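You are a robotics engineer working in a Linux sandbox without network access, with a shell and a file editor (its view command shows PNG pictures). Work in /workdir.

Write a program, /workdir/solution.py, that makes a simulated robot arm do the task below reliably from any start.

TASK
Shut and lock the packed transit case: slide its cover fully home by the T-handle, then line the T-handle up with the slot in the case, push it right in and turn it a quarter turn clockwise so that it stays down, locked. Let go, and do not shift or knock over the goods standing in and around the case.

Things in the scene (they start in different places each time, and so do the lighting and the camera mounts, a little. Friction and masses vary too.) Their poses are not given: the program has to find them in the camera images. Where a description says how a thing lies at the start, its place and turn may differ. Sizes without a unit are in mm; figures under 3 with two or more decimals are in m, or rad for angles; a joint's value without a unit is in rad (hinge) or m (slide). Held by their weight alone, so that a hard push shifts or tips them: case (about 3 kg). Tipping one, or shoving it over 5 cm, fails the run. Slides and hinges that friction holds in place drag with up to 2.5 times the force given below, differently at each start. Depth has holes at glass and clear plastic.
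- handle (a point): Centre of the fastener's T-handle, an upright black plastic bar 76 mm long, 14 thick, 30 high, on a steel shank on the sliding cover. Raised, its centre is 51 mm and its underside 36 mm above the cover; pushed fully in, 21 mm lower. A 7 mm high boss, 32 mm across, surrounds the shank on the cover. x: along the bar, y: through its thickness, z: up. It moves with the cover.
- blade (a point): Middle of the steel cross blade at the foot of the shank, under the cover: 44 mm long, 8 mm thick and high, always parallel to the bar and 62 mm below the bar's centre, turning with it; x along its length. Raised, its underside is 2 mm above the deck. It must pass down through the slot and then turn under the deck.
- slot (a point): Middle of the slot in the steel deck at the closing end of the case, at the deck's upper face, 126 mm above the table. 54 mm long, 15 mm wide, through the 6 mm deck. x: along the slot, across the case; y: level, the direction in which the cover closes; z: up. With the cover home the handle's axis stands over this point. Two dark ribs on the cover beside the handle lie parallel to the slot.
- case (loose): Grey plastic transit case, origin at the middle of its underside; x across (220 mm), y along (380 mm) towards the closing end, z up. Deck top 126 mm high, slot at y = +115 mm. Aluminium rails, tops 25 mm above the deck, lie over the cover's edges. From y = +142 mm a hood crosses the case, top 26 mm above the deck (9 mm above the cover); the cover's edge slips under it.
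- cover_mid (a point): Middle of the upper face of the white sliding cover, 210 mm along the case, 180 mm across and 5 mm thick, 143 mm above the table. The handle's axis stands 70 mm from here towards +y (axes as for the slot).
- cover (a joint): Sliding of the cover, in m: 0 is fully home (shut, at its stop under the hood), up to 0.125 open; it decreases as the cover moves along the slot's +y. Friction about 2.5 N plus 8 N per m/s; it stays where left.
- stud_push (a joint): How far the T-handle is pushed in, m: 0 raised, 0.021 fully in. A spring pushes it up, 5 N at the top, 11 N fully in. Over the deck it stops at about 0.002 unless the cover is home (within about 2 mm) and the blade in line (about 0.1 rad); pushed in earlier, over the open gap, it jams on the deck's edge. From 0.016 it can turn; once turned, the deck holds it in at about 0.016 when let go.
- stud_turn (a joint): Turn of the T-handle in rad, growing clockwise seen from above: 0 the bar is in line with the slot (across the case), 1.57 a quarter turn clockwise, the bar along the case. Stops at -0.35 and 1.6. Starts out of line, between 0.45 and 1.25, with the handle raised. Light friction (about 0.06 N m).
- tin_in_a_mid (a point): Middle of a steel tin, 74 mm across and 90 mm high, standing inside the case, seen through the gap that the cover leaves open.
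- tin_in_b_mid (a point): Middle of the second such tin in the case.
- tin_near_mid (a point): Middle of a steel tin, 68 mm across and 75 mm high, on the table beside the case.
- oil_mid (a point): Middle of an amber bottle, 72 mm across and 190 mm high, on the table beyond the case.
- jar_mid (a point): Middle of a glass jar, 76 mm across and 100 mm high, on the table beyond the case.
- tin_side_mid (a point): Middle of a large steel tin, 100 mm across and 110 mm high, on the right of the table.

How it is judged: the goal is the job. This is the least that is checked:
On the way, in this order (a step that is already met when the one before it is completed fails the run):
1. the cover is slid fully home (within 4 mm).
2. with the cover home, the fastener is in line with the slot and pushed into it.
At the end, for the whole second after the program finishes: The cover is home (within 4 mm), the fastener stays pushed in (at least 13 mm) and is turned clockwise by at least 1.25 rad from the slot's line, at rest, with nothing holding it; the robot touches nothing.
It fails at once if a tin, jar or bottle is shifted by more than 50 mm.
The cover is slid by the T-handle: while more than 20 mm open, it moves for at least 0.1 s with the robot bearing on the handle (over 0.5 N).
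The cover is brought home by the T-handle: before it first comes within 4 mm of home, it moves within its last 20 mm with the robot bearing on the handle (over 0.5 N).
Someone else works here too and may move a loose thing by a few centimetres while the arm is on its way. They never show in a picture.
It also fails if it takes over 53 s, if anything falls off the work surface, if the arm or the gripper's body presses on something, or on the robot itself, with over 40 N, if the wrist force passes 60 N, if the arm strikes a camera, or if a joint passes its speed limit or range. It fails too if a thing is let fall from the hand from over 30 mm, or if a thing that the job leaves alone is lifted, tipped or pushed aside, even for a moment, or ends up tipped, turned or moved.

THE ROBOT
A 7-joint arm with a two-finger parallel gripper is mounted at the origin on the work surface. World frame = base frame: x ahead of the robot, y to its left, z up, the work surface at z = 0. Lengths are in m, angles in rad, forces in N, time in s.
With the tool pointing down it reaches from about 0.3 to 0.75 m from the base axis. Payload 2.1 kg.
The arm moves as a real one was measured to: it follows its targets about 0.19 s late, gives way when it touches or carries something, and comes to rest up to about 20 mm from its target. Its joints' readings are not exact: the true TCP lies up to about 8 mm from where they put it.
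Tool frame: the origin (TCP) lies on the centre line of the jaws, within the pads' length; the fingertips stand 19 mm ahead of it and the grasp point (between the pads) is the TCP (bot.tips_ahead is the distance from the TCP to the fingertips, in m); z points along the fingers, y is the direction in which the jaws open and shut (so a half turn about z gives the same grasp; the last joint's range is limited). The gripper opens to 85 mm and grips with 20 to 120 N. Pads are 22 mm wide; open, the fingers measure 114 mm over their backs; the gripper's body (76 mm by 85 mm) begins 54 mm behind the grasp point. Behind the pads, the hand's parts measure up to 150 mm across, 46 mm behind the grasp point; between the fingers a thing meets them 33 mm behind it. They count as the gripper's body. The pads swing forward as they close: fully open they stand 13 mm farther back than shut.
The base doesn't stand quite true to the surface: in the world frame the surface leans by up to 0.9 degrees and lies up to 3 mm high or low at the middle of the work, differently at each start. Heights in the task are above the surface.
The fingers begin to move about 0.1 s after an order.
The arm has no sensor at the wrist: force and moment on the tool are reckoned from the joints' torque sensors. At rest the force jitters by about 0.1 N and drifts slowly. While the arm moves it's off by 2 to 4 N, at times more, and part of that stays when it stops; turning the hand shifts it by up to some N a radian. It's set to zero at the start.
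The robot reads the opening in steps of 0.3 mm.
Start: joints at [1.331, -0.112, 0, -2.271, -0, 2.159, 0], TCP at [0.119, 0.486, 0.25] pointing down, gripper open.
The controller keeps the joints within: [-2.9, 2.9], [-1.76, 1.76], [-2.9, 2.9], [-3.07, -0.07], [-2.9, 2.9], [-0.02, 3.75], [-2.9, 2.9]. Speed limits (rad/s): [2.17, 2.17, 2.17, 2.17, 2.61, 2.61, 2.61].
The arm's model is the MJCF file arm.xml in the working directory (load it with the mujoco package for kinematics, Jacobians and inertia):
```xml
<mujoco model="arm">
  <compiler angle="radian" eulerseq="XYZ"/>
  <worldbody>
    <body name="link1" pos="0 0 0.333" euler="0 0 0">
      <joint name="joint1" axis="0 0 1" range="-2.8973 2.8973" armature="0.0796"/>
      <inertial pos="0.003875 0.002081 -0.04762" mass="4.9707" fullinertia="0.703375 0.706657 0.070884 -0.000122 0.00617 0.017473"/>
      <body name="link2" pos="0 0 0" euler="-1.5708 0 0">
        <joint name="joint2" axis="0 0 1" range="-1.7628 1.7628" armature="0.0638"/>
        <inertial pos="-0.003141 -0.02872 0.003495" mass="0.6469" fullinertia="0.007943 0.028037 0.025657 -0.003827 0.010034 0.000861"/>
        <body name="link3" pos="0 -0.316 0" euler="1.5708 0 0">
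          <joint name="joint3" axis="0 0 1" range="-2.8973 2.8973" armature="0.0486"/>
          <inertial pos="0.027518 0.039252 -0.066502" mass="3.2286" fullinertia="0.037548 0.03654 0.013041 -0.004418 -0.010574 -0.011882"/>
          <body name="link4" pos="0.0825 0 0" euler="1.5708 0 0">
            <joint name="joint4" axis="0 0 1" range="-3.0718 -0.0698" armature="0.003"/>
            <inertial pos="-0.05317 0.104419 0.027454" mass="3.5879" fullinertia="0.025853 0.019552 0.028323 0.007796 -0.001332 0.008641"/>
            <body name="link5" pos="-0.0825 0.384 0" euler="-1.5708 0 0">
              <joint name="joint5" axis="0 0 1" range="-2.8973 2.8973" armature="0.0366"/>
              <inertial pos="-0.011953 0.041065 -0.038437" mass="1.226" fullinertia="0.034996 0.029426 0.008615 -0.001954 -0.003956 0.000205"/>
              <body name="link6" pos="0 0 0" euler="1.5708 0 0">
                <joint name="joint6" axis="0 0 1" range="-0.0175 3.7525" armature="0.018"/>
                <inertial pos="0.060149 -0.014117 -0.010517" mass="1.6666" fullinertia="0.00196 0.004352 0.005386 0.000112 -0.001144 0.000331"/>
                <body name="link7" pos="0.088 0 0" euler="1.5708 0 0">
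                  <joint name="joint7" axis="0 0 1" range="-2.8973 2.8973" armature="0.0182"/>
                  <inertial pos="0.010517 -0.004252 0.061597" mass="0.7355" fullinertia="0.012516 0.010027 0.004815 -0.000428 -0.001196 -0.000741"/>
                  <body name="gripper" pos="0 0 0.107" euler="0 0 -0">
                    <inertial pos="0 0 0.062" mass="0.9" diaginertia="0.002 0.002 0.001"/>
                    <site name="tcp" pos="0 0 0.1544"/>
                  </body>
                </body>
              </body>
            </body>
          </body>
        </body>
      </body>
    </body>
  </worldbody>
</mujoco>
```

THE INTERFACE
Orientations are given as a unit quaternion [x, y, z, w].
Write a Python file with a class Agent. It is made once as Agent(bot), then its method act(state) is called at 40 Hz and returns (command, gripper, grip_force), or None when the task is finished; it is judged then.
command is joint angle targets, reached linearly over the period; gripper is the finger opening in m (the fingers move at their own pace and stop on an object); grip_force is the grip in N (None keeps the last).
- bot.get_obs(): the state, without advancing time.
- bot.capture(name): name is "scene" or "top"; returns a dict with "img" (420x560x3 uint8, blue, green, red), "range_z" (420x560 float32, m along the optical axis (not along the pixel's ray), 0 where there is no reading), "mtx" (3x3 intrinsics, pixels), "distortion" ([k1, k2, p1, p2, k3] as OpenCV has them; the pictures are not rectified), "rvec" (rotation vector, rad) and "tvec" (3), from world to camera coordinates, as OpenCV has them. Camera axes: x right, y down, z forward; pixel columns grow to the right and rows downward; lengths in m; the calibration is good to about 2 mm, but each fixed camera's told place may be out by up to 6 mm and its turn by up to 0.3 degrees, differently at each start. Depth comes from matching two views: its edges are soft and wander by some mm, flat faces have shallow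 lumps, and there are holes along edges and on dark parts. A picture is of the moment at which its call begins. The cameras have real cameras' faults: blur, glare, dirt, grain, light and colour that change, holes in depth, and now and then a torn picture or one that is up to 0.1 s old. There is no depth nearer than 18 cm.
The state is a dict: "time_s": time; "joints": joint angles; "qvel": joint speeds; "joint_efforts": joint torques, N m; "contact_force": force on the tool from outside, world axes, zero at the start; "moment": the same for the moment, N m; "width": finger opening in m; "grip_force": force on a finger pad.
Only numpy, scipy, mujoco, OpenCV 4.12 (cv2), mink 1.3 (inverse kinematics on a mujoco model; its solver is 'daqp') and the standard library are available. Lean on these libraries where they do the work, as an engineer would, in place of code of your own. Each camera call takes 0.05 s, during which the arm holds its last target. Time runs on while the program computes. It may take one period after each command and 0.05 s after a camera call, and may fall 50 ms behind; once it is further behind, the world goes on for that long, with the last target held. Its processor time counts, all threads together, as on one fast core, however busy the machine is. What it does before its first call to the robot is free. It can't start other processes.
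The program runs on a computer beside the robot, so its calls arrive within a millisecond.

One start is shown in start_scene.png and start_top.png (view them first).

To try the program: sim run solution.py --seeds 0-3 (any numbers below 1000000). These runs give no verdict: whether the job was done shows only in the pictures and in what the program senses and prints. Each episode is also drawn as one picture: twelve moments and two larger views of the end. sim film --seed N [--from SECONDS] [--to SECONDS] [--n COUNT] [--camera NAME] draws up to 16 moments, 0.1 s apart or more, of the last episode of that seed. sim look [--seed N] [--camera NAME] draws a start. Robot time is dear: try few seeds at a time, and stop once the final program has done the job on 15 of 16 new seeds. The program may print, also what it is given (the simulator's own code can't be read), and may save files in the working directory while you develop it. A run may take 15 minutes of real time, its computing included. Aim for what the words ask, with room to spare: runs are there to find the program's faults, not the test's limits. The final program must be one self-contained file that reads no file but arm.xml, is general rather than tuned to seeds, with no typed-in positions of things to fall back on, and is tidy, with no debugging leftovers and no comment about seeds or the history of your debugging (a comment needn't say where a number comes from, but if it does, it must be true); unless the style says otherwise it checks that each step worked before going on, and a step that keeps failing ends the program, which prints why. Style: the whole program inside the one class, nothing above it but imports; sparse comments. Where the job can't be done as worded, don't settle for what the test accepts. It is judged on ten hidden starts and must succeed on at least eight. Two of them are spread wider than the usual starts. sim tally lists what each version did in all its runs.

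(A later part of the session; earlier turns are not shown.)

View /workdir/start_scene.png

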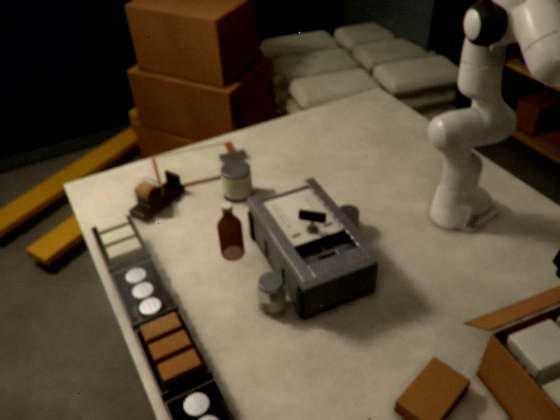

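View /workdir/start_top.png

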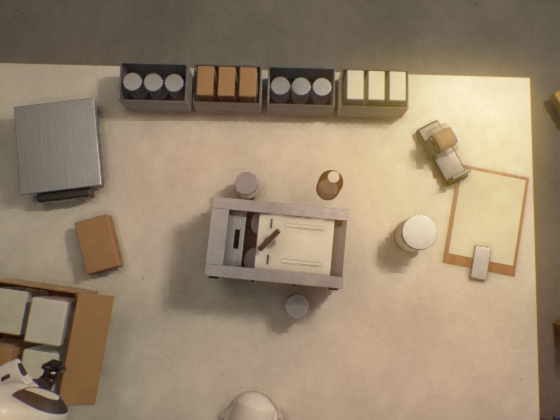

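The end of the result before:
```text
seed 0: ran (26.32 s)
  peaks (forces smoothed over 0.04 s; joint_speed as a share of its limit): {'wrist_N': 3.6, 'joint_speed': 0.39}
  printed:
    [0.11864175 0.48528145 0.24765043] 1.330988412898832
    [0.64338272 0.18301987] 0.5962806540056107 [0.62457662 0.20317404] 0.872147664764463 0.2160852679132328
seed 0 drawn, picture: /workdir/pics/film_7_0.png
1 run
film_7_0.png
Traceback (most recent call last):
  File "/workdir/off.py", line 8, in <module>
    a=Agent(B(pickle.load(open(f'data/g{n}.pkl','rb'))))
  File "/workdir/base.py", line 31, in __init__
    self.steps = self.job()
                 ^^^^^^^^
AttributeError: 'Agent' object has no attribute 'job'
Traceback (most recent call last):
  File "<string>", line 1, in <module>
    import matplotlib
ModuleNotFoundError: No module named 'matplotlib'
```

View /workdir/pics/film_7_0.png

```bash
cd /workdir; python - <<'E'
import pickle,numpy as np
L,im=pickle.load(open('exp.pkl','rb'))
np.set_printoptions(precision=1,suppress=True,linewidth=220,floatmode='fixed')
for r in L[::6]:
    print('%.2f'%r[0],r[1:4]*1e3,'err',(r[5:9]-r[1:5])*1e3,'F',r[9:12],'M',r[12:15]*10,'w %.1f %.0f'%(r[15]*1e3,r[16]),(r[31:38]-r[17:24]-r[24:31])*1e3)
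E
```

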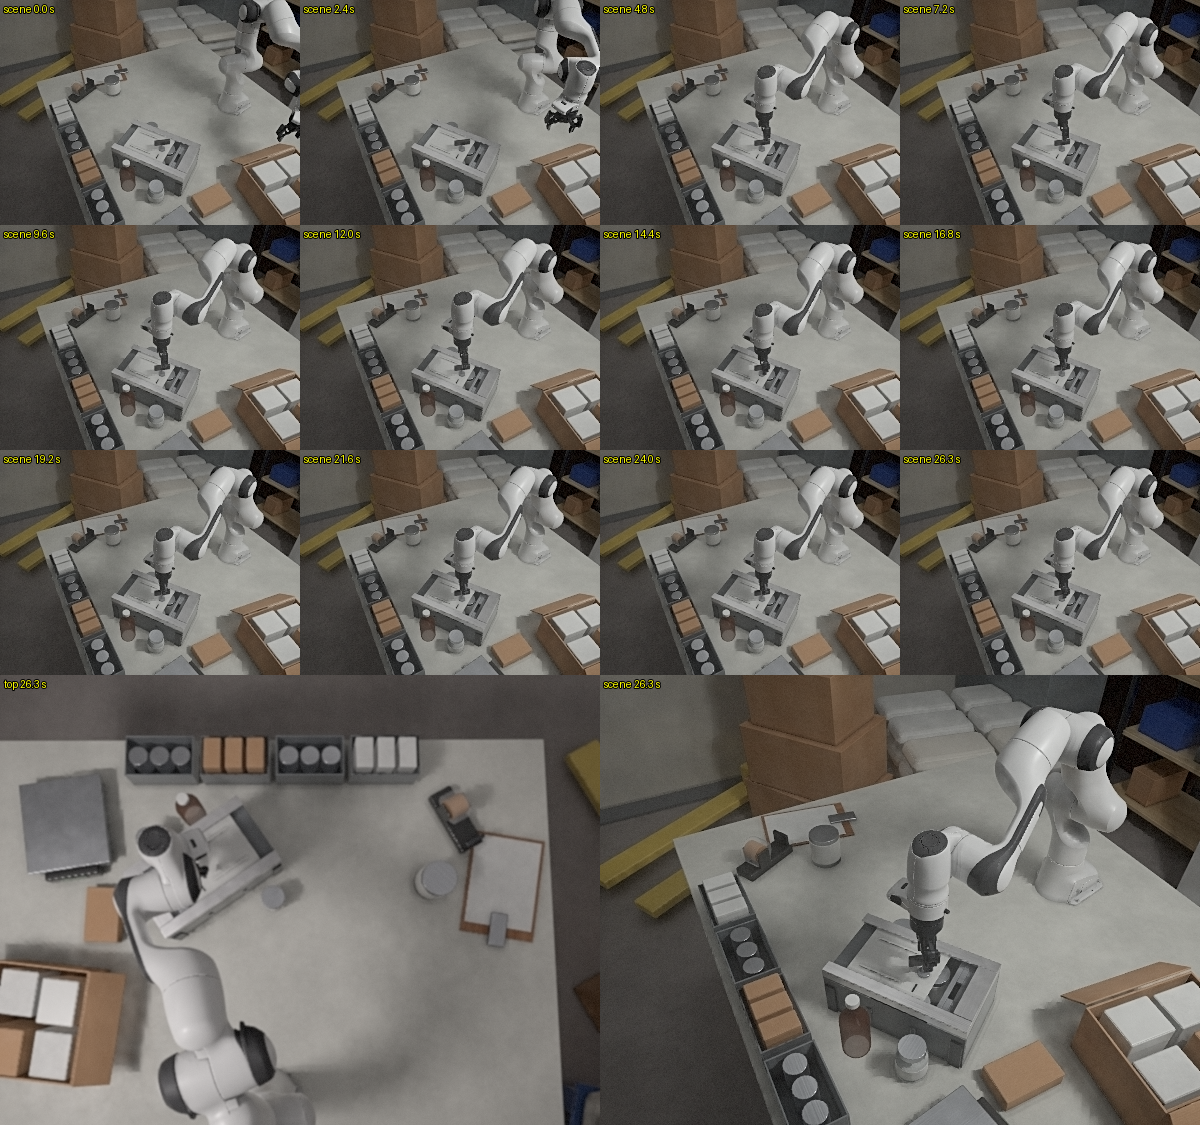

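```text
0.00 [118.6 485.3 247.7] err [ 0.0  0.0 -0.0  0.0] F [0.0 0.0 0.0] M [-0.0 -0.0 -0.0] w 85.5 0 [0.0 0.0 0.0 0.0 0.0 0.0 0.0]
0.65 [118.6 485.3 253.5] err [ 0.0 -0.1 -6.1  0.0] F [ 0.1 -0.1  0.3] M [-0.2 -0.1  0.1] w 84.9 0 [-0.0  8.3 -0.0 -0.4 -0.0  3.1 -0.0]
0.80 [118.6 485.3 273.9] err [ -0.0  -0.1 -26.7  -0.0] F [-0.1  0.1 -0.0] M [ 0.1  0.0 -0.1] w 84.9 0 [ -0.0  28.2   0.0 -27.8   0.0  49.9   0.0]
0.95 [118.6 485.3 301.4] err [  0.4   1.9 -48.7   0.0] F [ 0.1 -0.5 -1.6] M [-0.7 -0.4  0.1] w 84.9 0 [  0.0  49.6   0.0 -63.1   0.0 110.6  -0.0]
1.10 [118.6 485.3 321.8] err [  0.9   3.7 -47.6  -0.0] F [-0.2  0.2 -1.5] M [-0.0  0.1 -0.0] w 84.9 0 [ -0.0  47.7  -0.0 -66.8   0.0 113.6  -0.0]
1.25 [118.6 485.3 327.6] err [  1.1   4.5 -25.6  -0.0] F [-0.0 -0.4  0.7] M [-1.0 -0.0  0.3] w 84.9 0 [ -0.0  26.1  -0.0 -39.5   0.0  71.5  -0.0]
1.40 [119.2 485.0 327.6] err [ 0.4  4.4 -8.9  1.9] F [-0.5  1.1  0.0] M [ 1.3  0.5 -0.2] w 84.9 0 [  0.7   8.5   0.0 -16.9   0.0  38.4  -0.3]
1.55 [124.3 482.1 327.1] err [-4.8  6.5 -6.2 18.0] F [-0.3  0.7 -0.8] M [ 0.7  0.4 -0.2] w 84.9 0 [ 9.6  9.0  0.0 -9.7 -0.0 31.0 -4.2]
1.70 [137.6 474.7 325.7] err [-16.9  13.1  -5.0  57.5] F [-1.0  1.0 -0.7] M [ 1.3  1.3 -0.3] w 84.9 0 [ 35.7  18.2  -2.6   3.2  -0.0  25.5 -15.2]
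1.85 [160.9 461.7 323.3] err [-31.3  23.3  -2.9 111.4] F [-0.8  0.7 -0.5] M [0.5 0.7 0.0] w 84.9 0 [ 70.0  32.5  -6.5  23.7   0.0  17.4 -33.2]
2.00 [194.6 442.9 319.9] err [-44.0  34.2  -1.6 161.8] F [-1.3  1.7 -1.4] M [ 2.0  1.0 -0.3] w 84.9 0 [102.5  46.4  -9.2  42.0  -0.0   8.5 -48.4]
2.15 [237.6 418.9 315.5] err [-55.2  42.1  -1.1 206.5] F [-1.1  1.8 -1.3] M [ 2.1  1.0 -0.2] w 84.9 0 [132.6  47.5 -12.0  45.8   0.0  -2.7 -61.2]
2.30 [288.1 390.8 310.4] err [-64.8  46.2   0.5 243.3] F [-0.9  1.8 -0.5] M [ 2.4  0.9 -0.3] w 84.9 0 [156.7  29.0 -14.9  32.0   0.0 -15.5 -73.2]
2.45 [343.2 360.1 304.8] err [-72.5  46.4   3.0 268.9] F [ 0.5  0.9 -0.7] M [ 0.8 -1.1 -0.3] w 84.9 0 [169.8  -7.8 -17.4   1.1   0.0 -27.0 -86.4]
2.60 [400.0 328.4 299.0] err [-78.3  42.8   6.3 280.8] F [ 1.5 -0.4 -0.8] M [-1.4 -3.0 -0.4] w 84.9 0 [ 168.8  -62.7  -19.6  -51.5    0.0  -23.4 -101.3]
2.75 [455.2 297.6 293.4] err [-82.4  36.6   5.8 278.6] F [ 1.4 -1.7 -0.3] M [-3.1 -2.0 -0.3] w 84.9 0 [ 155.6 -114.0  -21.1 -115.1    0.0   -5.2 -115.4]
2.90 [505.6 269.5 288.2] err [-81.1  31.5   5.3 262.5] F [ 2.9 -2.0 -0.5] M [-3.4 -4.2 -1.1] w 84.9 0 [ 134.9 -142.5  -21.5 -158.4    0.0   12.5 -123.8]
3.05 [548.6 245.5 283.8] err [-73.6  26.3   4.5 233.3] F [ 4.5 -2.7 -1.2] M [-4.8 -6.8 -2.2] w 84.9 0 [ 110.5 -148.8  -21.6 -178.7    0.0   28.2 -123.5]
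3.20 [582.3 226.7 280.4] err [-60.5  20.4   2.3 193.8] F [ 2.4 -3.4 -0.5] M [-5.7 -3.0 -1.4] w 84.9 0 [  85.6 -137.4  -21.6 -180.0    0.0   46.8 -114.1]
3.35 [605.6 213.7 278.0] err [-43.6  13.7  -1.1 148.0] F [ 2.8 -4.5 -0.3] M [-7.3 -3.3 -1.6] w 84.9 0 [  62.7 -112.9  -21.6 -164.0    0.0   64.5  -96.6]
3.50 [618.9 206.3 276.7] err [-27.4   6.6  -4.6 101.5] F [ 2.3 -3.1 -0.3] M [-5.0 -2.4 -1.4] w 84.9 0 [  43.3  -80.4  -21.6 -131.3   -0.0   66.9  -74.3]
3.65 [624.0 203.5 276.1] err [-13.8   0.8  -6.9  61.0] F [ 2.9 -4.6 -1.6] M [-8.0 -3.2 -2.0] w 84.9 0 [ 28.6 -47.4 -21.6 -90.2   0.0  57.5 -51.8]
3.80 [624.6 203.2 276.1] err [-4.6 -2.2 -7.7 34.4] F [ 2.7 -4.8 -0.8] M [-8.0 -3.0 -2.0] w 84.9 0 [ 20.2 -22.4 -21.6 -56.1   0.0  47.2 -34.7]
3.95 [624.6 203.2 276.1] err [-1.4 -2.0 -7.5 25.1] F [ 1.9 -4.3 -0.6] M [-7.3 -2.0 -1.8] w 84.9 0 [ 18.9 -12.1 -21.6 -40.4  -0.0  41.2 -26.7]
4.10 [624.6 203.2 276.1] err [-0.9 -1.8 -6.8 22.7] F [ 1.8 -4.0 -0.5] M [-6.5 -1.9 -1.7] w 84.9 0 [ 18.9 -10.7 -21.6 -36.3   0.0  38.5 -24.2]
4.25 [624.6 203.2 276.1] err [-0.7 -1.8 -6.3 22.1] F [ 2.2 -3.9 -0.4] M [-6.5 -2.7 -1.8] w 84.9 0 [ 18.9 -10.7 -21.6 -35.1   0.0  37.5 -23.7]
4.40 [624.6 203.2 276.1] err [-0.8 -1.8 -6.3 22.0] F [ 2.0 -3.8 -0.7] M [-6.7 -2.3 -1.8] w 84.9 0 [ 18.9 -10.7 -21.6 -35.1  -0.0  37.3 -23.5]
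4.55 [624.6 203.2 276.1] err [-0.8 -1.8 -6.3 22.0] F [ 2.2 -3.9 -0.5] M [-6.7 -2.3 -1.8] w 84.9 0 [ 18.9 -10.7 -21.6 -35.1   0.0  37.3 -23.5]
4.70 [624.6 203.2 276.1] err [-0.8 -1.8 -6.3 21.9] F [ 2.0 -3.8 -0.6] M [-6.7 -2.2 -1.7] w 84.9 0 [ 18.9 -10.7 -21.6 -35.1   0.0  37.3 -23.5]
4.85 [624.6 203.2 276.1] err [-0.8 -1.8 -6.3 21.9] F [ 2.0 -4.0 -0.7] M [-6.7 -2.3 -1.8] w 84.9 0 [ 21.7 -12.3 -24.8 -40.3  -0.0  42.9 -27.0]
5.00 [624.6 203.2 276.1] err [-1.0 -1.8 -6.0 20.0] F [ 1.7 -4.0 -1.0] M [-7.0 -1.7 -1.7] w 84.9 0 [ 27.4 -15.3 -31.2 -49.2   0.0  50.9 -31.8]
5.15 [624.6 203.2 276.1] err [-1.3 -1.4 -4.3 15.0] F [ 1.7 -4.5 -0.7] M [-7.6 -2.0 -1.7] w 84.9 0 [ 32.5 -17.1 -36.3 -51.5   0.0  51.0 -31.6]
5.30 [624.6 203.2 276.1] err [-1.2 -0.5 -2.3 10.0] F [ 2.1 -4.5 -0.6] M [-7.6 -2.5 -1.9] w 84.9 0 [ 34.1 -17.7 -36.8 -49.3   0.0  47.6 -29.1]
5.45 [624.6 203.2 276.1] err [-0.8 -0.2 -0.9  5.7] F [ 2.0 -4.7 -0.4] M [-7.9 -2.5 -2.0] w 84.9 0 [ 32.8 -17.0 -35.2 -45.7   0.0  44.0 -26.9]
5.60 [624.6 203.2 276.1] err [-0.2 -0.3 -0.4  2.7] F [ 1.9 -4.7 -0.7] M [-7.7 -2.4 -1.9] w 84.9 0 [ 30.4 -15.5 -33.3 -42.3   0.0  41.3 -25.5]
5.75 [624.6 203.2 276.1] err [ 0.2 -0.3 -0.3  0.9] F [ 2.2 -4.9 -0.7] M [-8.2 -2.8 -2.0] w 84.9 0 [ 28.4 -13.8 -31.6 -39.6  -0.0  39.6 -24.6]
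5.90 [624.6 203.2 276.1] err [ 0.4 -0.2 -0.3  0.1] F [ 2.2 -4.7 -0.8] M [-8.1 -2.8 -2.0] w 84.9 0 [ 27.2 -12.4 -30.4 -37.6   0.0  38.5 -24.0]
6.05 [624.6 203.2 276.1] err [ 0.4 -0.0 -0.2 -0.3] F [ 2.2 -4.7 -0.8] M [-8.1 -2.8 -2.0] w 84.9 0 [ 26.6 -11.6 -29.7 -36.5   0.0  37.9 -23.6]
6.20 [624.6 203.2 276.1] err [ 0.3  0.1 -0.1 -0.3] F [ 2.4 -4.5 -0.9] M [-8.0 -3.0 -1.9] w 84.9 0 [ 26.3 -11.2 -29.2 -35.8   0.0  37.5 -23.3]
6.65 [624.7 203.2 276.1] err [ 0.3  0.1 -0.1 -0.3] F [ 2.4 -4.6 -1.1] M [-7.9 -3.1 -2.0] w 84.9 0 [ 26.3 -11.1 -29.1 -35.6   0.0  37.4 -23.2]
6.80 [626.2 203.2 276.1] err [-1.3  0.1 -0.1 -0.3] F [ 2.3 -4.5 -0.9] M [-7.8 -2.9 -1.9] w 84.9 0 [ 26.8 -14.6 -29.1 -40.8   0.0  39.0 -22.7]
6.95 [630.1 203.2 276.1] err [-4.8  0.0  0.1 -0.5] F [ 2.0 -4.4 -0.7] M [-7.6 -2.6 -1.9] w 84.9 0 [ 28.1 -24.8 -29.1 -55.3   0.0  43.4 -21.0]
7.10 [635.5 203.2 276.1] err [-8.1 -0.1  0.5 -1.7] F [ 1.6 -4.0 -0.8] M [-7.1 -1.8 -1.7] w 84.9 0 [ 29.4 -35.8 -29.0 -70.7   0.0  48.0 -18.6]
7.25 [640.6 203.2 276.1] err [-9.2 -0.4  0.7 -4.0] F [ 2.5 -4.0 -1.4] M [-7.1 -3.3 -2.0] w 84.9 0 [ 29.5 -40.5 -29.0 -77.6   0.0  50.3 -16.2]
7.40 [643.8 203.2 276.1] err [-7.2 -0.6  0.4 -6.7] F [ 2.7 -4.8 -0.8] M [-8.3 -3.7 -2.1] w 84.9 0 [ 28.4 -35.9 -29.0 -71.6   0.0  48.8 -14.6]
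7.55 [644.6 203.2 276.1] err [-3.6 -0.7 -0.1 -8.8] F [ 3.5 -4.1 -0.8] M [-7.0 -4.9 -2.3] w 84.9 0 [ 26.7 -24.8 -29.0 -56.3   0.0  44.3 -14.1]
7.70 [644.6 203.2 276.1] err [-1.1 -0.5 -0.6 -9.7] F [ 3.7 -3.8 -1.2] M [-6.5 -5.4 -2.3] w 84.9 0 [ 25.8 -15.8 -28.9 -43.8   0.0  40.5 -14.1]
7.85 [644.6 203.2 276.1] err [-0.3 -0.3 -0.6 -9.7] F [ 3.8 -3.6 -1.1] M [-6.4 -5.6 -2.5] w 84.9 0 [ 25.6 -12.7 -28.7 -39.1   0.0  38.7 -14.1]
8.00 [644.6 203.2 276.1] err [-0.2 -0.1 -0.3 -9.5] F [ 3.8 -3.6 -1.1] M [-6.5 -5.5 -2.4] w 84.9 0 [ 25.7 -12.4 -28.6 -37.8  -0.0  37.8 -14.1]
8.15 [643.8 203.2 276.1] err [ 0.7 -0.1 -0.1 -9.5] F [ 3.9 -3.5 -1.0] M [-6.3 -5.7 -2.5] w 84.9 0 [ 25.4 -10.6 -28.5 -34.7   0.0  36.6 -14.3]
8.30 [640.6 203.2 276.1] err [ 3.8 -0.0 -0.1 -9.4] F [ 3.9 -3.6 -1.0] M [-6.3 -5.6 -2.4] w 84.9 0 [ 24.2  -1.6 -28.4 -21.1   0.0  32.0 -15.5]
8.45 [635.5 203.2 276.1] err [ 8.7  0.4 -0.1 -8.7] F [ 3.7 -3.7 -0.6] M [-6.4 -5.4 -2.4] w 84.9 0 [ 22.0  14.4 -27.7   2.8   0.0  24.0 -17.7]
8.60 [630.1 203.2 276.1] err [13.9  1.4 -0.1 -7.2] F [ 3.8 -4.0 -0.8] M [-6.9 -5.6 -2.6] w 84.9 0 [ 19.5  32.1 -26.1  29.1   0.0  15.3 -20.3]
8.75 [626.2 203.2 276.1] err [16.7  2.5 -1.1 -5.3] F [ 3.8 -3.7 -0.8] M [-6.4 -5.7 -2.4] w 84.9 0 [ 17.5  45.5 -24.0  46.9   0.0   8.8 -22.3]
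8.90 [624.7 203.2 276.1] err [15.3  2.8 -2.7 -3.7] F [ 3.3 -3.8 -1.0] M [-6.5 -4.8 -2.3] w 84.9 0 [ 16.6  47.5 -22.3  46.7   0.0   6.0 -23.1]
9.05 [624.6 203.2 276.1] err [12.6  2.5 -2.7 -2.8] F [ 2.3 -4.8 -0.8] M [-8.2 -3.3 -2.0] w 84.9 0 [ 16.5  41.1 -21.3  37.8   0.0   5.8 -23.2]
9.20 [624.6 203.2 276.1] err [11.3  2.3 -1.9 -2.5] F [ 2.4 -4.8 -0.3] M [-8.0 -3.5 -2.1] w 84.9 0 [ 16.5  36.3 -21.1  32.6   0.0   5.8 -23.2]
9.35 [624.6 203.2 276.1] err [10.8  2.1 -1.7 -2.6] F [ 2.6 -4.7 -0.2] M [-7.7 -3.8 -2.1] w 84.9 0 [ 16.5  34.6 -21.1  30.7   0.0   5.8 -23.2]
9.50 [624.6 203.5 276.1] err [10.6  1.7 -1.9 -2.6] F [ 2.5 -4.7 -0.5] M [-8.0 -3.8 -2.1] w 84.9 0 [ 16.3  34.4 -21.1  29.9   0.0   5.8 -23.5]
9.65 [624.6 205.8 276.1] err [10.6 -0.6 -2.0 -2.5] F [ 2.4 -5.0 -0.3] M [-8.3 -3.6 -2.0] w 84.9 0 [ 13.5  32.4 -21.0  26.9   0.0   6.8 -26.2]
9.80 [624.6 210.4 276.1] err [10.3 -4.2 -2.0 -2.1] F [ 2.7 -5.3 -0.3] M [-9.0 -3.9 -2.1] w 84.9 0 [  7.3  28.0 -19.5  20.3   0.0   8.9 -31.4]
9.95 [624.6 215.9 276.1] err [ 9.4 -7.1 -1.9 -2.3] F [ 2.6 -5.8  0.7] M [-9.4 -4.0 -2.2] w 84.9 0 [ -0.5  22.0 -15.1  11.6   0.0  11.7 -34.9]
10.10 [624.6 220.5 276.1] err [ 8.0 -7.4 -1.9 -2.5] F [ 2.5 -4.8  0.7] M [-7.5 -3.9 -1.9] w 84.9 0 [ -3.9  16.7 -11.7   3.6   0.0  14.2 -35.0]
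10.25 [624.6 222.9 276.1] err [ 6.3 -4.7 -1.9 -2.2] F [ 2.8 -4.9 -0.2] M [-8.4 -4.4 -2.2] w 84.9 0 [ -0.8  13.6 -10.9  -0.9   0.0  15.7 -31.3]
10.40 [624.6 223.2 276.1] err [ 5.0 -1.5 -1.9 -1.9] F [ 2.7 -4.6 -0.0] M [-7.8 -4.3 -2.2] w 84.9 0 [  3.9  13.0 -10.8  -1.8   0.0  16.0 -26.9]
10.55 [624.6 223.2 276.1] err [ 4.7 -0.6 -1.9 -1.9] F [ 2.8 -4.3 -0.2] M [-7.5 -4.1 -2.1] w 84.9 0 [  5.4  13.0 -10.7  -1.8   0.0  16.0 -25.4]
10.70 [624.6 223.2 276.1] err [ 4.7 -0.6 -2.0 -2.0] F [ 2.9 -4.5 -0.1] M [-7.4 -4.4 -2.1] w 84.9 0 [  5.4  13.0 -10.8  -1.8   0.0  16.0 -25.3]
10.85 [624.6 223.1 276.1] err [ 4.7 -0.5 -1.9 -2.0] F [ 2.8 -4.5 -0.0] M [-7.4 -4.3 -2.1] w 84.9 0 [  5.4  13.0 -10.8  -1.8   0.0  16.0 -25.3]
11.00 [624.6 221.6 276.1] err [ 4.7  1.0 -2.0 -2.0] F [ 2.9 -4.4 -0.2] M [-7.3 -4.2 -2.0] w 84.9 0 [  7.0  14.3 -10.7   0.1   0.0  15.4 -23.7]
11.15 [624.6 217.7 276.1] err [ 4.7  4.9 -1.9 -2.0] F [ 2.7 -4.5 -0.3] M [-7.6 -4.1 -2.1] w 84.9 0 [ 12.1  18.3 -10.8   6.0   0.0  13.5 -18.6]
11.30 [624.6 212.2 276.1] err [ 4.7 10.2 -1.9 -2.1] F [ 2.5 -4.3 -0.3] M [-7.4 -3.6 -1.8] w 84.9 0 [ 19.5  24.1 -10.8  14.5   0.0  10.7 -11.0]
11.45 [624.6 207.1 276.1] err [ 5.6 13.0 -2.0 -5.8] F [ 2.4 -4.0 -0.7] M [-7.0 -3.6 -2.0] w 84.9 0 [ 23.4  29.7 -10.8  22.8   0.0   8.1  -3.4]
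11.60 [624.6 204.0 276.1] err [  7.3  11.3  -1.9 -13.6] F [ 2.3 -3.7 -0.3] M [-6.3 -3.4 -1.8] w 84.9 0 [ 20.8  33.3 -10.8  28.2   0.0   6.3   1.7]
11.75 [624.6 203.2 276.1] err [  8.7   7.9  -1.9 -20.2] F [ 2.9 -4.5 -0.4] M [-7.5 -4.3 -2.1] w 84.9 0 [ 15.8  34.5 -10.8  29.9   0.0   5.8   3.3]
11.90 [624.6 203.2 276.1] err [  9.2   6.2  -2.0 -22.8] F [ 3.5 -4.3 -0.9] M [-7.4 -5.1 -2.4] w 84.9 0 [ 13.2  34.5 -10.8  30.0   0.0   5.8   3.4]
12.05 [624.6 203.2 276.1] err [  9.2   6.2  -1.9 -22.9] F [ 3.3 -4.1 -1.1] M [-7.1 -5.0 -2.3] w 84.9 0 [ 13.2  34.5 -10.8  30.0   0.0   5.8   3.4]
12.20 [624.6 203.2 276.1] err [  9.2   6.2  -1.9 -22.9] F [ 3.5 -4.2 -0.9] M [-7.2 -5.1 -2.3] w 84.9 0 [ 13.2  34.5 -10.8  29.9   0.0   5.8   3.3]
12.35 [624.6 203.2 274.5] err [  9.2   6.2  -0.3 -22.9] F [ 3.4 -4.0 -0.8] M [-6.9 -4.9 -2.2] w 84.9 0 [ 13.1  33.9 -10.8  31.8   0.0   3.3   3.4]
12.50 [624.6 203.2 267.8] err [  8.9   6.1   5.8 -22.9] F [ 4.0 -4.0 -0.4] M [-6.9 -6.2 -2.4] w 84.9 0 [ 13.1  30.5 -10.8  40.4   0.0  -9.8   3.3]
12.65 [624.6 203.2 255.9] err [  6.8   5.4  14.5 -22.9] F [ 3.7 -3.8 -0.3] M [-6.6 -5.7 -2.3] w 84.9 0 [ 13.2  23.2 -10.8  51.8   0.0 -35.2   3.3]
12.80 [624.6 203.2 241.4] err [  4.2   4.6  21.6 -23.0] F [ 4.0 -3.2 -0.4] M [-5.5 -6.6 -2.3] w 84.9 0 [ 13.1  12.5 -10.8  55.4   0.1 -55.3   3.3]
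12.95 [624.6 203.2 227.8] err [  2.2   4.0  23.6 -23.0] F [ 3.0 -5.4  0.1] M [-9.1 -5.0 -2.3] w 84.9 0 [ 13.2   1.6 -10.7  46.0   0.0 -57.3   3.4]
13.10 [624.6 203.2 218.3] err [  1.1   3.7  19.1 -23.0] F [ 3.1 -3.9 -0.3] M [-6.6 -4.9 -2.0] w 84.9 0 [ 13.2  -0.9 -10.8  33.3   0.0 -47.7   3.3]
13.25 [624.6 203.2 214.4] err [  0.7   3.7  10.4 -23.1] F [ 1.9 -4.9 -1.3] M [-8.6 -2.8 -1.8] w 84.9 0 [ 13.2   4.8 -10.8  22.0   0.0 -32.1   3.3]
13.40 [624.6 203.2 214.1] err [  0.6   3.7   3.5 -23.1] F [ 0.9 -4.8 -0.7] M [-8.0 -1.2 -1.2] w 84.9 0 [ 11.8  13.6  -8.9  19.8   0.0 -25.3   6.0]
13.55 [624.6 203.2 214.1] err [  1.0   3.8   1.9 -23.2] F [ 0.7 -4.1 -0.3] M [-6.8 -0.9 -1.1] w 84.9 0 [  7.8  22.2  -3.4  32.0   0.0 -35.3  14.1]
13.70 [624.6 203.2 214.1] err [  2.5   4.3   1.0 -23.2] F [ 1.4 -5.0 -0.4] M [-8.5 -1.8 -1.6] w 84.9 0 [  3.8  29.6   2.1  41.8   0.0 -36.7  22.1]
13.85 [624.6 203.2 214.1] err [  3.5   3.9  -1.2 -23.9] F [ 1.9 -4.4 -0.1] M [-7.3 -2.7 -1.7] w 84.9 0 [ -0.2  37.1   6.6  47.0   0.0 -32.8  30.1]
14.00 [624.6 203.2 214.1] err [  4.2   2.8  -3.3 -20.9] F [ 1.6 -3.6 -0.1] M [-5.9 -2.1 -1.4] w 84.9 0 [ -4.2  44.5   9.6  50.5   0.0 -27.9  32.5]
14.15 [624.6 203.2 214.1] err [  4.2   1.4  -4.2 -15.3] F [ 1.6 -3.4 -0.4] M [-5.9 -2.0 -1.4] w 84.9 0 [ -8.1  49.1  11.8  51.9   0.0 -23.9  30.3]
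14.30 [624.6 203.2 214.1] err [  3.4   0.2  -3.2 -10.2] F [ 1.5 -3.8 -0.3] M [-6.3 -1.8 -1.4] w 84.9 0 [-12.1  48.5  14.2  50.2   0.0 -21.8  27.1]
14.75 [624.6 203.2 214.1] err [ 0.4 -0.5 -0.1 -3.4] F [ 1.9 -4.7 -0.8] M [-8.1 -2.5 -1.9] w 84.9 0 [ -8.7  35.1  11.0  36.7   0.0 -18.9  21.7]
14.90 [624.6 203.2 214.1] err [ 0.3 -0.6 -0.4 -3.3] F [ 2.2 -4.7 -0.9] M [-8.0 -2.9 -2.0] w 81.8 0 [ -8.6  35.1  10.8  36.0   0.0 -18.3  21.5]
15.05 [624.6 203.2 214.1] err [ 0.3 -0.7 -0.5 -3.3] F [ 2.2 -4.7 -0.8] M [-8.0 -2.9 -1.9] w 76.5 0 [ -8.6  35.1  10.6  35.7   0.1 -18.1  21.4]
15.20 [624.6 203.2 214.1] err [ 0.3 -0.7 -0.5 -3.3] F [ 2.0 -4.8 -0.7] M [-8.3 -2.7 -2.1] w 71.5 0 [ -8.6  35.1  10.6  35.7   0.0 -18.1  21.3]
15.35 [624.6 203.2 214.1] err [ 0.3 -0.7 -0.5 -3.3] F [ 2.1 -4.8 -0.7] M [-8.2 -2.6 -1.9] w 66.2 0 [ -8.7  35.1  10.6  35.6   0.1 -18.0  21.3]
15.50 [624.6 203.2 214.1] err [ 0.3 -0.7 -0.5 -3.3] F [ 2.1 -4.9 -0.8] M [-8.3 -2.6 -1.9] w 61.3 0 [ -8.6  35.1  10.6  35.7   0.0 -18.0  21.4]
15.65 [624.6 203.2 214.1] err [ 0.3 -0.7 -0.5 -3.3] F [ 2.2 -4.9 -0.8] M [-8.2 -2.8 -2.0] w 56.0 0 [ -8.6  35.1  10.6  35.7   0.0 -18.0  21.3]
15.80 [624.6 203.2 214.1] err [ 0.3 -0.7 -0.5 -3.3] F [ 2.2 -4.8 -0.9] M [-8.3 -2.9 -1.9] w 50.7 0 [ -8.6  35.1  10.6  35.7   0.1 -18.0  21.4]
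15.95 [624.6 203.2 214.1] err [ 0.3 -0.7 -0.5 -3.3] F [ 2.2 -4.6 -0.8] M [-8.1 -2.7 -2.0] w 45.7 0 [ -8.6  35.1  10.6  35.6   0.0 -18.0  21.4]
16.10 [624.6 203.2 214.1] err [ 0.3 -0.7 -0.5 -3.2] F [ 2.3 -4.6 -0.7] M [-8.1 -2.8 -2.0] w 40.4 0 [ -8.6  35.1  10.6  35.7   0.0 -18.0  21.3]
16.25 [624.6 203.2 214.1] err [ 0.3 -0.7 -0.5 -3.3] F [ 2.2 -4.7 -0.8] M [-8.0 -2.7 -2.0] w 35.5 0 [ -8.6  35.1  10.6  35.7   0.0 -18.0  21.3]
16.40 [624.6 203.2 214.1] err [ 0.3 -0.7 -0.5 -3.3] F [ 2.0 -4.7 -0.8] M [-8.0 -2.5 -1.9] w 30.2 0 [ -8.6  35.1  10.6  35.6   0.1 -18.0  21.4]
16.55 [624.6 203.2 214.1] err [ 0.3 -0.7 -0.5 -3.3] F [ 2.1 -4.5 -0.8] M [-8.0 -2.7 -1.9] w 25.2 0 [ -8.6  35.1  10.6  35.7   0.1 -18.0  21.3]
16.70 [624.6 203.2 214.1] err [ 0.3 -0.7 -0.5 -3.3] F [ 2.1 -4.6 -0.8] M [-8.0 -2.6 -2.0] w 19.9 0 [ -8.6  35.1  10.6  35.6   0.1 -18.0  21.3]
16.85 [624.6 203.2 214.1] err [ 0.6  0.0 -0.4 -2.4] F [ 2.8 -2.2 -1.5] M [-1.7 -4.2 -2.3] w 14.9 1 [ -7.8  35.1  10.6  35.6   0.0 -16.2  21.3]
17.00 [624.6 203.2 214.1] err [ 0.6  0.4 -0.3 -1.6] F [ 3.0 -5.1 -0.3] M [-8.7 -4.7 -3.5] w 13.4 40 [ -5.9  34.6   9.4  34.9   0.0 -14.9  21.3]
17.15 [624.6 203.2 214.1] err [ 0.6  0.4 -0.2 -1.7] F [ 2.7 -4.5 -0.4] M [-6.2 -4.2 -3.5] w 13.4 40 [ -5.9  34.6   9.3  34.9   0.1 -14.9  21.3]
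17.30 [624.6 203.2 214.1] err [ 0.6  0.4 -0.3 -1.7] F [ 2.8 -4.5 -0.4] M [-6.0 -4.0 -3.5] w 13.4 40 [ -5.9  34.6   9.3  34.9   0.0 -14.9  21.3]
17.45 [624.6 203.2 214.1] err [ 0.6  0.4 -0.3 -1.8] F [ 2.8 -4.5 -0.4] M [-6.3 -4.1 -3.6] w 13.4 40 [ -5.9  34.6   9.3  34.9   0.0 -14.9  21.4]
17.60 [624.6 203.2 214.1] err [ 0.6  0.4 -0.3 -1.8] F [ 2.8 -4.7 -0.6] M [-6.5 -4.0 -3.5] w 13.4 40 [ -5.9  34.6   9.3  34.9   0.1 -14.9  21.3]
17.75 [624.6 203.2 214.1] err [ 0.6  0.4 -0.3 -1.8] F [ 2.8 -4.5 -0.6] M [-6.5 -3.8 -3.6] w 13.4 40 [ -5.9  34.6   9.3  34.9   0.0 -14.9  21.4]
17.90 [624.6 203.2 214.1] err [ 0.5  0.4 -0.3 -1.8] F [ 2.7 -4.5 -0.5] M [-6.4 -4.0 -3.6] w 13.4 40 [ -5.9  34.6   9.3  34.8   0.0 -14.9  21.3]
18.05 [625.0 203.5 214.1] err [ 0.1  0.1 -0.3 -1.7] F [ 2.8 -4.5 -0.5] M [-6.4 -4.0 -3.5] w 13.4 40 [ -6.1  33.4   9.3  33.0   0.0 -14.3  21.2]
18.20 [626.0 204.2 214.1] err [-0.9 -0.6 -0.3 -1.7] F [ 2.8 -4.5 -0.6] M [-6.4 -4.0 -3.6] w 13.4 40 [ -6.5  30.1   9.3  27.9   0.0 -12.5  20.7]
18.35 [627.1 204.9 214.1] err [-2.0 -1.4 -0.3 -1.8] F [ 2.8 -4.7 -0.6] M [-6.7 -4.0 -3.5] w 13.4 40 [ -7.1  26.0   9.3  21.8   0.0 -10.4  20.1]
18.50 [627.8 205.4 214.1] err [-2.6 -1.8 -0.3 -1.7] F [ 2.8 -4.9 -0.4] M [-7.1 -4.1 -3.6] w 13.4 40 [-7.5 23.3  9.3 17.6  0.1 -9.0 19.7]
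18.65 [627.9 205.4 214.1] err [-2.7 -1.9 -0.3 -1.7] F [ 2.9 -4.8 -0.6] M [-7.3 -4.1 -3.6] w 13.4 40 [-7.5 22.7  9.3 16.8  0.0 -8.7 19.7]
18.80 [627.9 205.4 214.1] err [-2.8 -1.8 -0.3 -1.7] F [ 2.8 -4.9 -0.6] M [-7.3 -4.2 -3.5] w 13.4 40 [-7.5 22.7  9.3 16.7  0.0 -8.7 19.6]
18.95 [627.9 205.4 214.1] err [-2.7 -1.8 -0.3 -1.7] F [ 2.9 -4.9 -0.5] M [-7.3 -4.2 -3.7] w 13.4 40 [-7.5 22.7  9.3 16.8  0.0 -8.7 19.6]
19.10 [627.9 205.4 214.1] err [-2.7 -1.8 -0.3 -1.7] F [ 3.0 -4.9 -0.5] M [-7.3 -4.2 -3.7] w 13.4 40 [-7.5 22.7  9.3 16.8  0.0 -8.7 19.7]
19.25 [627.7 205.3 214.1] err [-2.5 -1.7 -0.3 -1.7] F [ 2.9 -4.8 -0.5] M [-7.3 -4.2 -3.6] w 13.4 40 [-7.5 23.1  9.3 17.4  0.0 -8.9 19.7]
19.40 [626.4 204.4 214.1] err [-1.2 -0.8 -0.3 -1.7] F [ 2.8 -5.0 -0.5] M [-7.3 -4.2 -3.6] w 13.4 40 [ -6.9  27.0   9.3  23.3   0.1 -10.9  20.3]
19.55 [624.2 202.9 214.1] err [ 0.9  0.7 -0.3 -1.7] F [ 2.9 -4.9 -0.6] M [-7.3 -4.2 -3.6] w 13.4 40 [ -5.8  34.6   9.3  34.9   0.1 -14.9  21.3]
19.70 [622.2 201.6 214.1] err [ 3.0  2.0 -0.3 -1.8] F [ 3.0 -4.6 -0.4] M [-6.4 -4.2 -3.6] w 13.4 40 [ -4.7  42.1   9.2  46.2   0.1 -18.7  22.4]
19.85 [621.3 201.0 214.1] err [ 3.7  2.5 -0.3 -1.8] F [ 3.7 -4.1 -0.6] M [-5.3 -6.1 -3.7] w 13.4 40 [ -4.2  44.1   9.2  48.7   0.1 -17.3  23.0]
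20.00 [621.3 200.9 214.1] err [ 3.6  2.5 -0.3 -1.8] F [ 4.2 -3.7 -0.4] M [-4.3 -7.0 -3.6] w 13.4 40 [ -4.1  42.1   9.2  45.0   0.0 -12.8  23.0]
20.15 [621.3 200.9 214.1] err [ 3.5  2.5 -0.3 -1.8] F [ 4.4 -3.5 -0.4] M [-3.9 -7.2 -3.6] w 13.4 40 [ -4.1  41.1   9.2  43.3   0.0 -10.9  23.0]
20.30 [621.3 200.9 214.1] err [ 3.5  2.5 -0.3 -1.8] F [ 4.3 -3.5 -0.4] M [-4.1 -7.1 -3.6] w 13.4 40 [ -4.1  40.9   9.2  43.0   0.0 -10.6  23.0]
20.45 [621.3 200.9 214.1] err [ 3.6  2.5 -0.3 -1.8] F [ 4.4 -3.5 -0.4] M [-4.1 -7.1 -3.6] w 13.4 40 [ -4.1  40.9   9.2  43.0   0.0 -10.5  23.0]
20.60 [621.5 201.1 214.1] err [ 3.3  2.3 -0.3 -1.8] F [ 4.4 -3.5 -0.4] M [-4.0 -7.1 -3.6] w 13.4 40 [ -4.2  40.4   9.2  42.1   0.0 -10.2  23.0]
20.75 [622.4 201.7 214.1] err [ 2.5  1.8 -0.3 -1.7] F [ 4.4 -3.5 -0.4] M [-4.2 -7.1 -3.7] w 13.4 40 [-4.6 37.7  9.2 38.1  0.0 -8.8 22.6]
20.90 [623.5 202.4 214.1] err [ 1.3  1.0 -0.3 -1.8] F [ 4.4 -3.5 -0.5] M [-4.1 -7.1 -3.6] w 13.4 40 [-5.2 33.7  9.2 32.0  0.0 -6.8 22.0]
21.05 [624.3 203.0 214.1] err [ 0.5  0.4 -0.3 -1.8] F [ 4.3 -3.5 -0.4] M [-4.1 -7.0 -3.7] w 13.4 40 [-5.7 30.4  9.2 26.9  0.0 -5.0 21.5]
21.20 [624.6 203.2 214.1] err [ 0.2  0.2 -0.3 -1.8] F [ 4.3 -3.4 -0.5] M [-4.1 -7.0 -3.5] w 13.4 40 [-5.8 29.2  9.2 25.1  0.0 -4.4 21.4]
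21.35 [624.6 203.2 214.1] err [ 0.2  0.2 -0.3 -1.8] F [ 4.3 -3.5 -0.5] M [-4.0 -7.1 -3.6] w 13.4 40 [-5.8 29.2  9.2 25.1  0.0 -4.4 21.4]
21.50 [624.6 203.2 214.1] err [ 0.2  0.2 -0.3 -1.8] F [ 4.3 -3.5 -0.5] M [-4.0 -7.1 -3.7] w 13.4 40 [-5.8 29.2  9.2 25.1  0.0 -4.4 21.3]
21.65 [624.6 203.2 214.1] err [ 0.2  0.3 -0.3 -1.8] F [ 4.4 -3.4 -0.5] M [-4.0 -7.0 -3.7] w 13.4 40 [-5.8 29.2  9.2 25.1  0.1 -4.4 21.3]
21.80 [624.6 203.2 214.1] err [ 0.2  0.3 -0.3 -1.8] F [ 4.4 -3.5 -0.5] M [-4.0 -7.0 -3.6] w 13.4 40 [-5.8 29.2  9.2 25.1  0.0 -4.4 21.4]
21.95 [624.6 203.2 214.8] err [ 0.2  0.2 -1.0 -1.8] F [ 4.3 -3.5 -0.5] M [-4.1 -7.0 -3.6] w 13.4 40 [-5.8 29.7  9.2 24.5  0.0 -3.3 21.3]
22.10 [624.6 203.2 216.3] err [ 0.2  0.2 -2.5 -1.8] F [ 4.3 -3.4 -0.4] M [-3.9 -7.1 -3.5] w 13.4 40 [-5.8 31.0  9.2 22.8  0.0 -0.3 21.3]
22.25 [624.6 203.2 218.0] err [ 0.3  0.2 -4.1 -1.8] F [ 4.4 -3.4 -1.1] M [-3.9 -7.4 -3.6] w 13.4 40 [-5.8 32.6  9.2 20.8  0.1  3.4 21.3]
22.40 [624.6 203.2 218.9] err [ 0.2  0.3 -5.1 -1.8] F [ 4.5 -3.3 -1.7] M [-3.7 -7.8 -3.6] w 13.4 40 [-5.8 33.7  9.2 19.4  0.0  5.9 21.3]
22.55 [624.6 203.2 219.1] err [ 0.3  0.3 -5.2 -1.8] F [ 4.6 -3.3 -2.2] M [-3.7 -7.9 -3.6] w 13.4 40 [-5.8 33.9  9.2 19.1  0.0  6.4 21.3]
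22.70 [624.6 203.2 219.1] err [ 0.2  0.3 -5.2 -1.8] F [ 4.6 -3.2 -2.1] M [-3.7 -7.9 -3.6] w 13.4 40 [-5.8 33.9  9.2 19.1  0.1  6.4 21.3]
22.85 [624.6 203.2 219.1] err [ 0.3  0.3 -5.2 -1.8] F [ 4.7 -3.2 -2.1] M [-3.5 -7.9 -3.5] w 13.4 40 [-5.8 33.9  9.2 19.1  0.0  6.4 21.4]
23.00 [624.6 203.2 219.1] err [ 0.3  0.3 -5.2 -1.8] F [ 4.7 -3.3 -2.1] M [-3.6 -8.0 -3.5] w 13.4 40 [-5.8 33.9  9.2 19.1  0.0  6.4 21.3]
23.15 [624.6 203.2 218.9] err [ 0.2  0.2 -5.1 -1.8] F [ 4.7 -3.3 -2.1] M [-3.8 -7.9 -3.6] w 13.4 40 [-5.8 33.8  9.2 19.2  0.1  6.2 21.4]
23.30 [624.6 203.2 218.0] err [ 0.3  0.2 -4.1 -1.8] F [ 4.6 -3.3 -2.1] M [-3.7 -7.9 -3.6] w 13.4 40 [-5.8 33.0  9.2 20.2  0.0  4.5 21.3]
23.45 [624.6 203.2 216.3] err [ 0.3  0.2 -2.4 -1.8] F [ 4.6 -3.3 -2.1] M [-3.7 -7.9 -3.5] w 13.4 40 [-5.8 31.5  9.2 22.1  0.0  1.0 21.3]
23.60 [624.6 203.2 214.8] err [ 0.3  0.2 -0.9 -1.8] F [ 4.6 -3.2 -2.1] M [-3.7 -7.9 -3.6] w 13.4 40 [-5.8 29.9  9.2 24.0  0.0 -2.5 21.3]
23.75 [624.6 203.2 214.1] err [ 0.3  0.3 -0.2 -1.8] F [ 4.5 -3.3 -2.1] M [-3.7 -7.9 -3.5] w 13.4 40 [-5.8 29.1  9.2 25.0  0.0 -4.2 21.3]
23.90 [624.6 203.2 214.1] err [ 0.2  0.3 -0.2 -1.8] F [ 4.6 -3.3 -2.1] M [-3.8 -7.9 -3.6] w 13.4 40 [-5.8 29.0  9.2 25.1  0.1 -4.4 21.4]
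24.05 [624.6 203.2 214.1] err [ 0.2  0.3 -0.2 -1.8] F [ 4.7 -3.3 -2.2] M [-3.7 -7.9 -3.6] w 13.4 40 [-5.8 29.0  9.2 25.1  0.1 -4.4 21.3]
24.20 [624.6 203.2 214.1] err [ 0.3  0.3 -0.2 -1.8] F [ 4.7 -3.3 -2.1] M [-3.7 -7.9 -3.6] w 13.4 40 [-5.8 29.1  9.2 25.1  0.0 -4.4 21.4]
24.35 [624.6 203.2 214.1] err [ 0.2  0.2 -0.2 -1.8] F [ 4.7 -3.3 -2.2] M [-3.8 -8.0 -3.6] w 13.4 40 [-5.8 29.1  9.2 25.0  0.0 -4.4 21.3]
24.50 [624.6 203.2 214.1] err [ 0.1  0.2 -0.4 -1.8] F [ 2.3 -4.9 -0.2] M [-8.6 -3.1 -2.1] w 19.3 0 [-5.8 29.0  9.1 24.7  0.0 -4.4 21.3]
24.65 [624.6 203.2 214.1] err [ 0.3 -0.3 -0.3 -2.5] F [ 2.4 -4.1  0.1] M [-6.8 -3.4 -2.1] w 41.4 0 [-5.8 29.0  8.4 24.7  0.0 -4.4 21.3]
24.80 [624.6 203.2 214.1] err [ 0.3 -0.4 -0.4 -2.7] F [ 2.3 -3.8 -0.1] M [-6.5 -2.8 -1.9] w 59.7 0 [-5.8 29.0  8.2 24.7  0.1 -4.4 21.3]
24.95 [624.6 203.2 214.1] err [ 0.3 -0.4 -0.3 -2.7] F [ 2.3 -4.1 -0.1] M [-6.5 -2.8 -1.9] w 60.0 0 [-5.8 29.0  8.2 24.7  0.0 -4.4 21.3]
```

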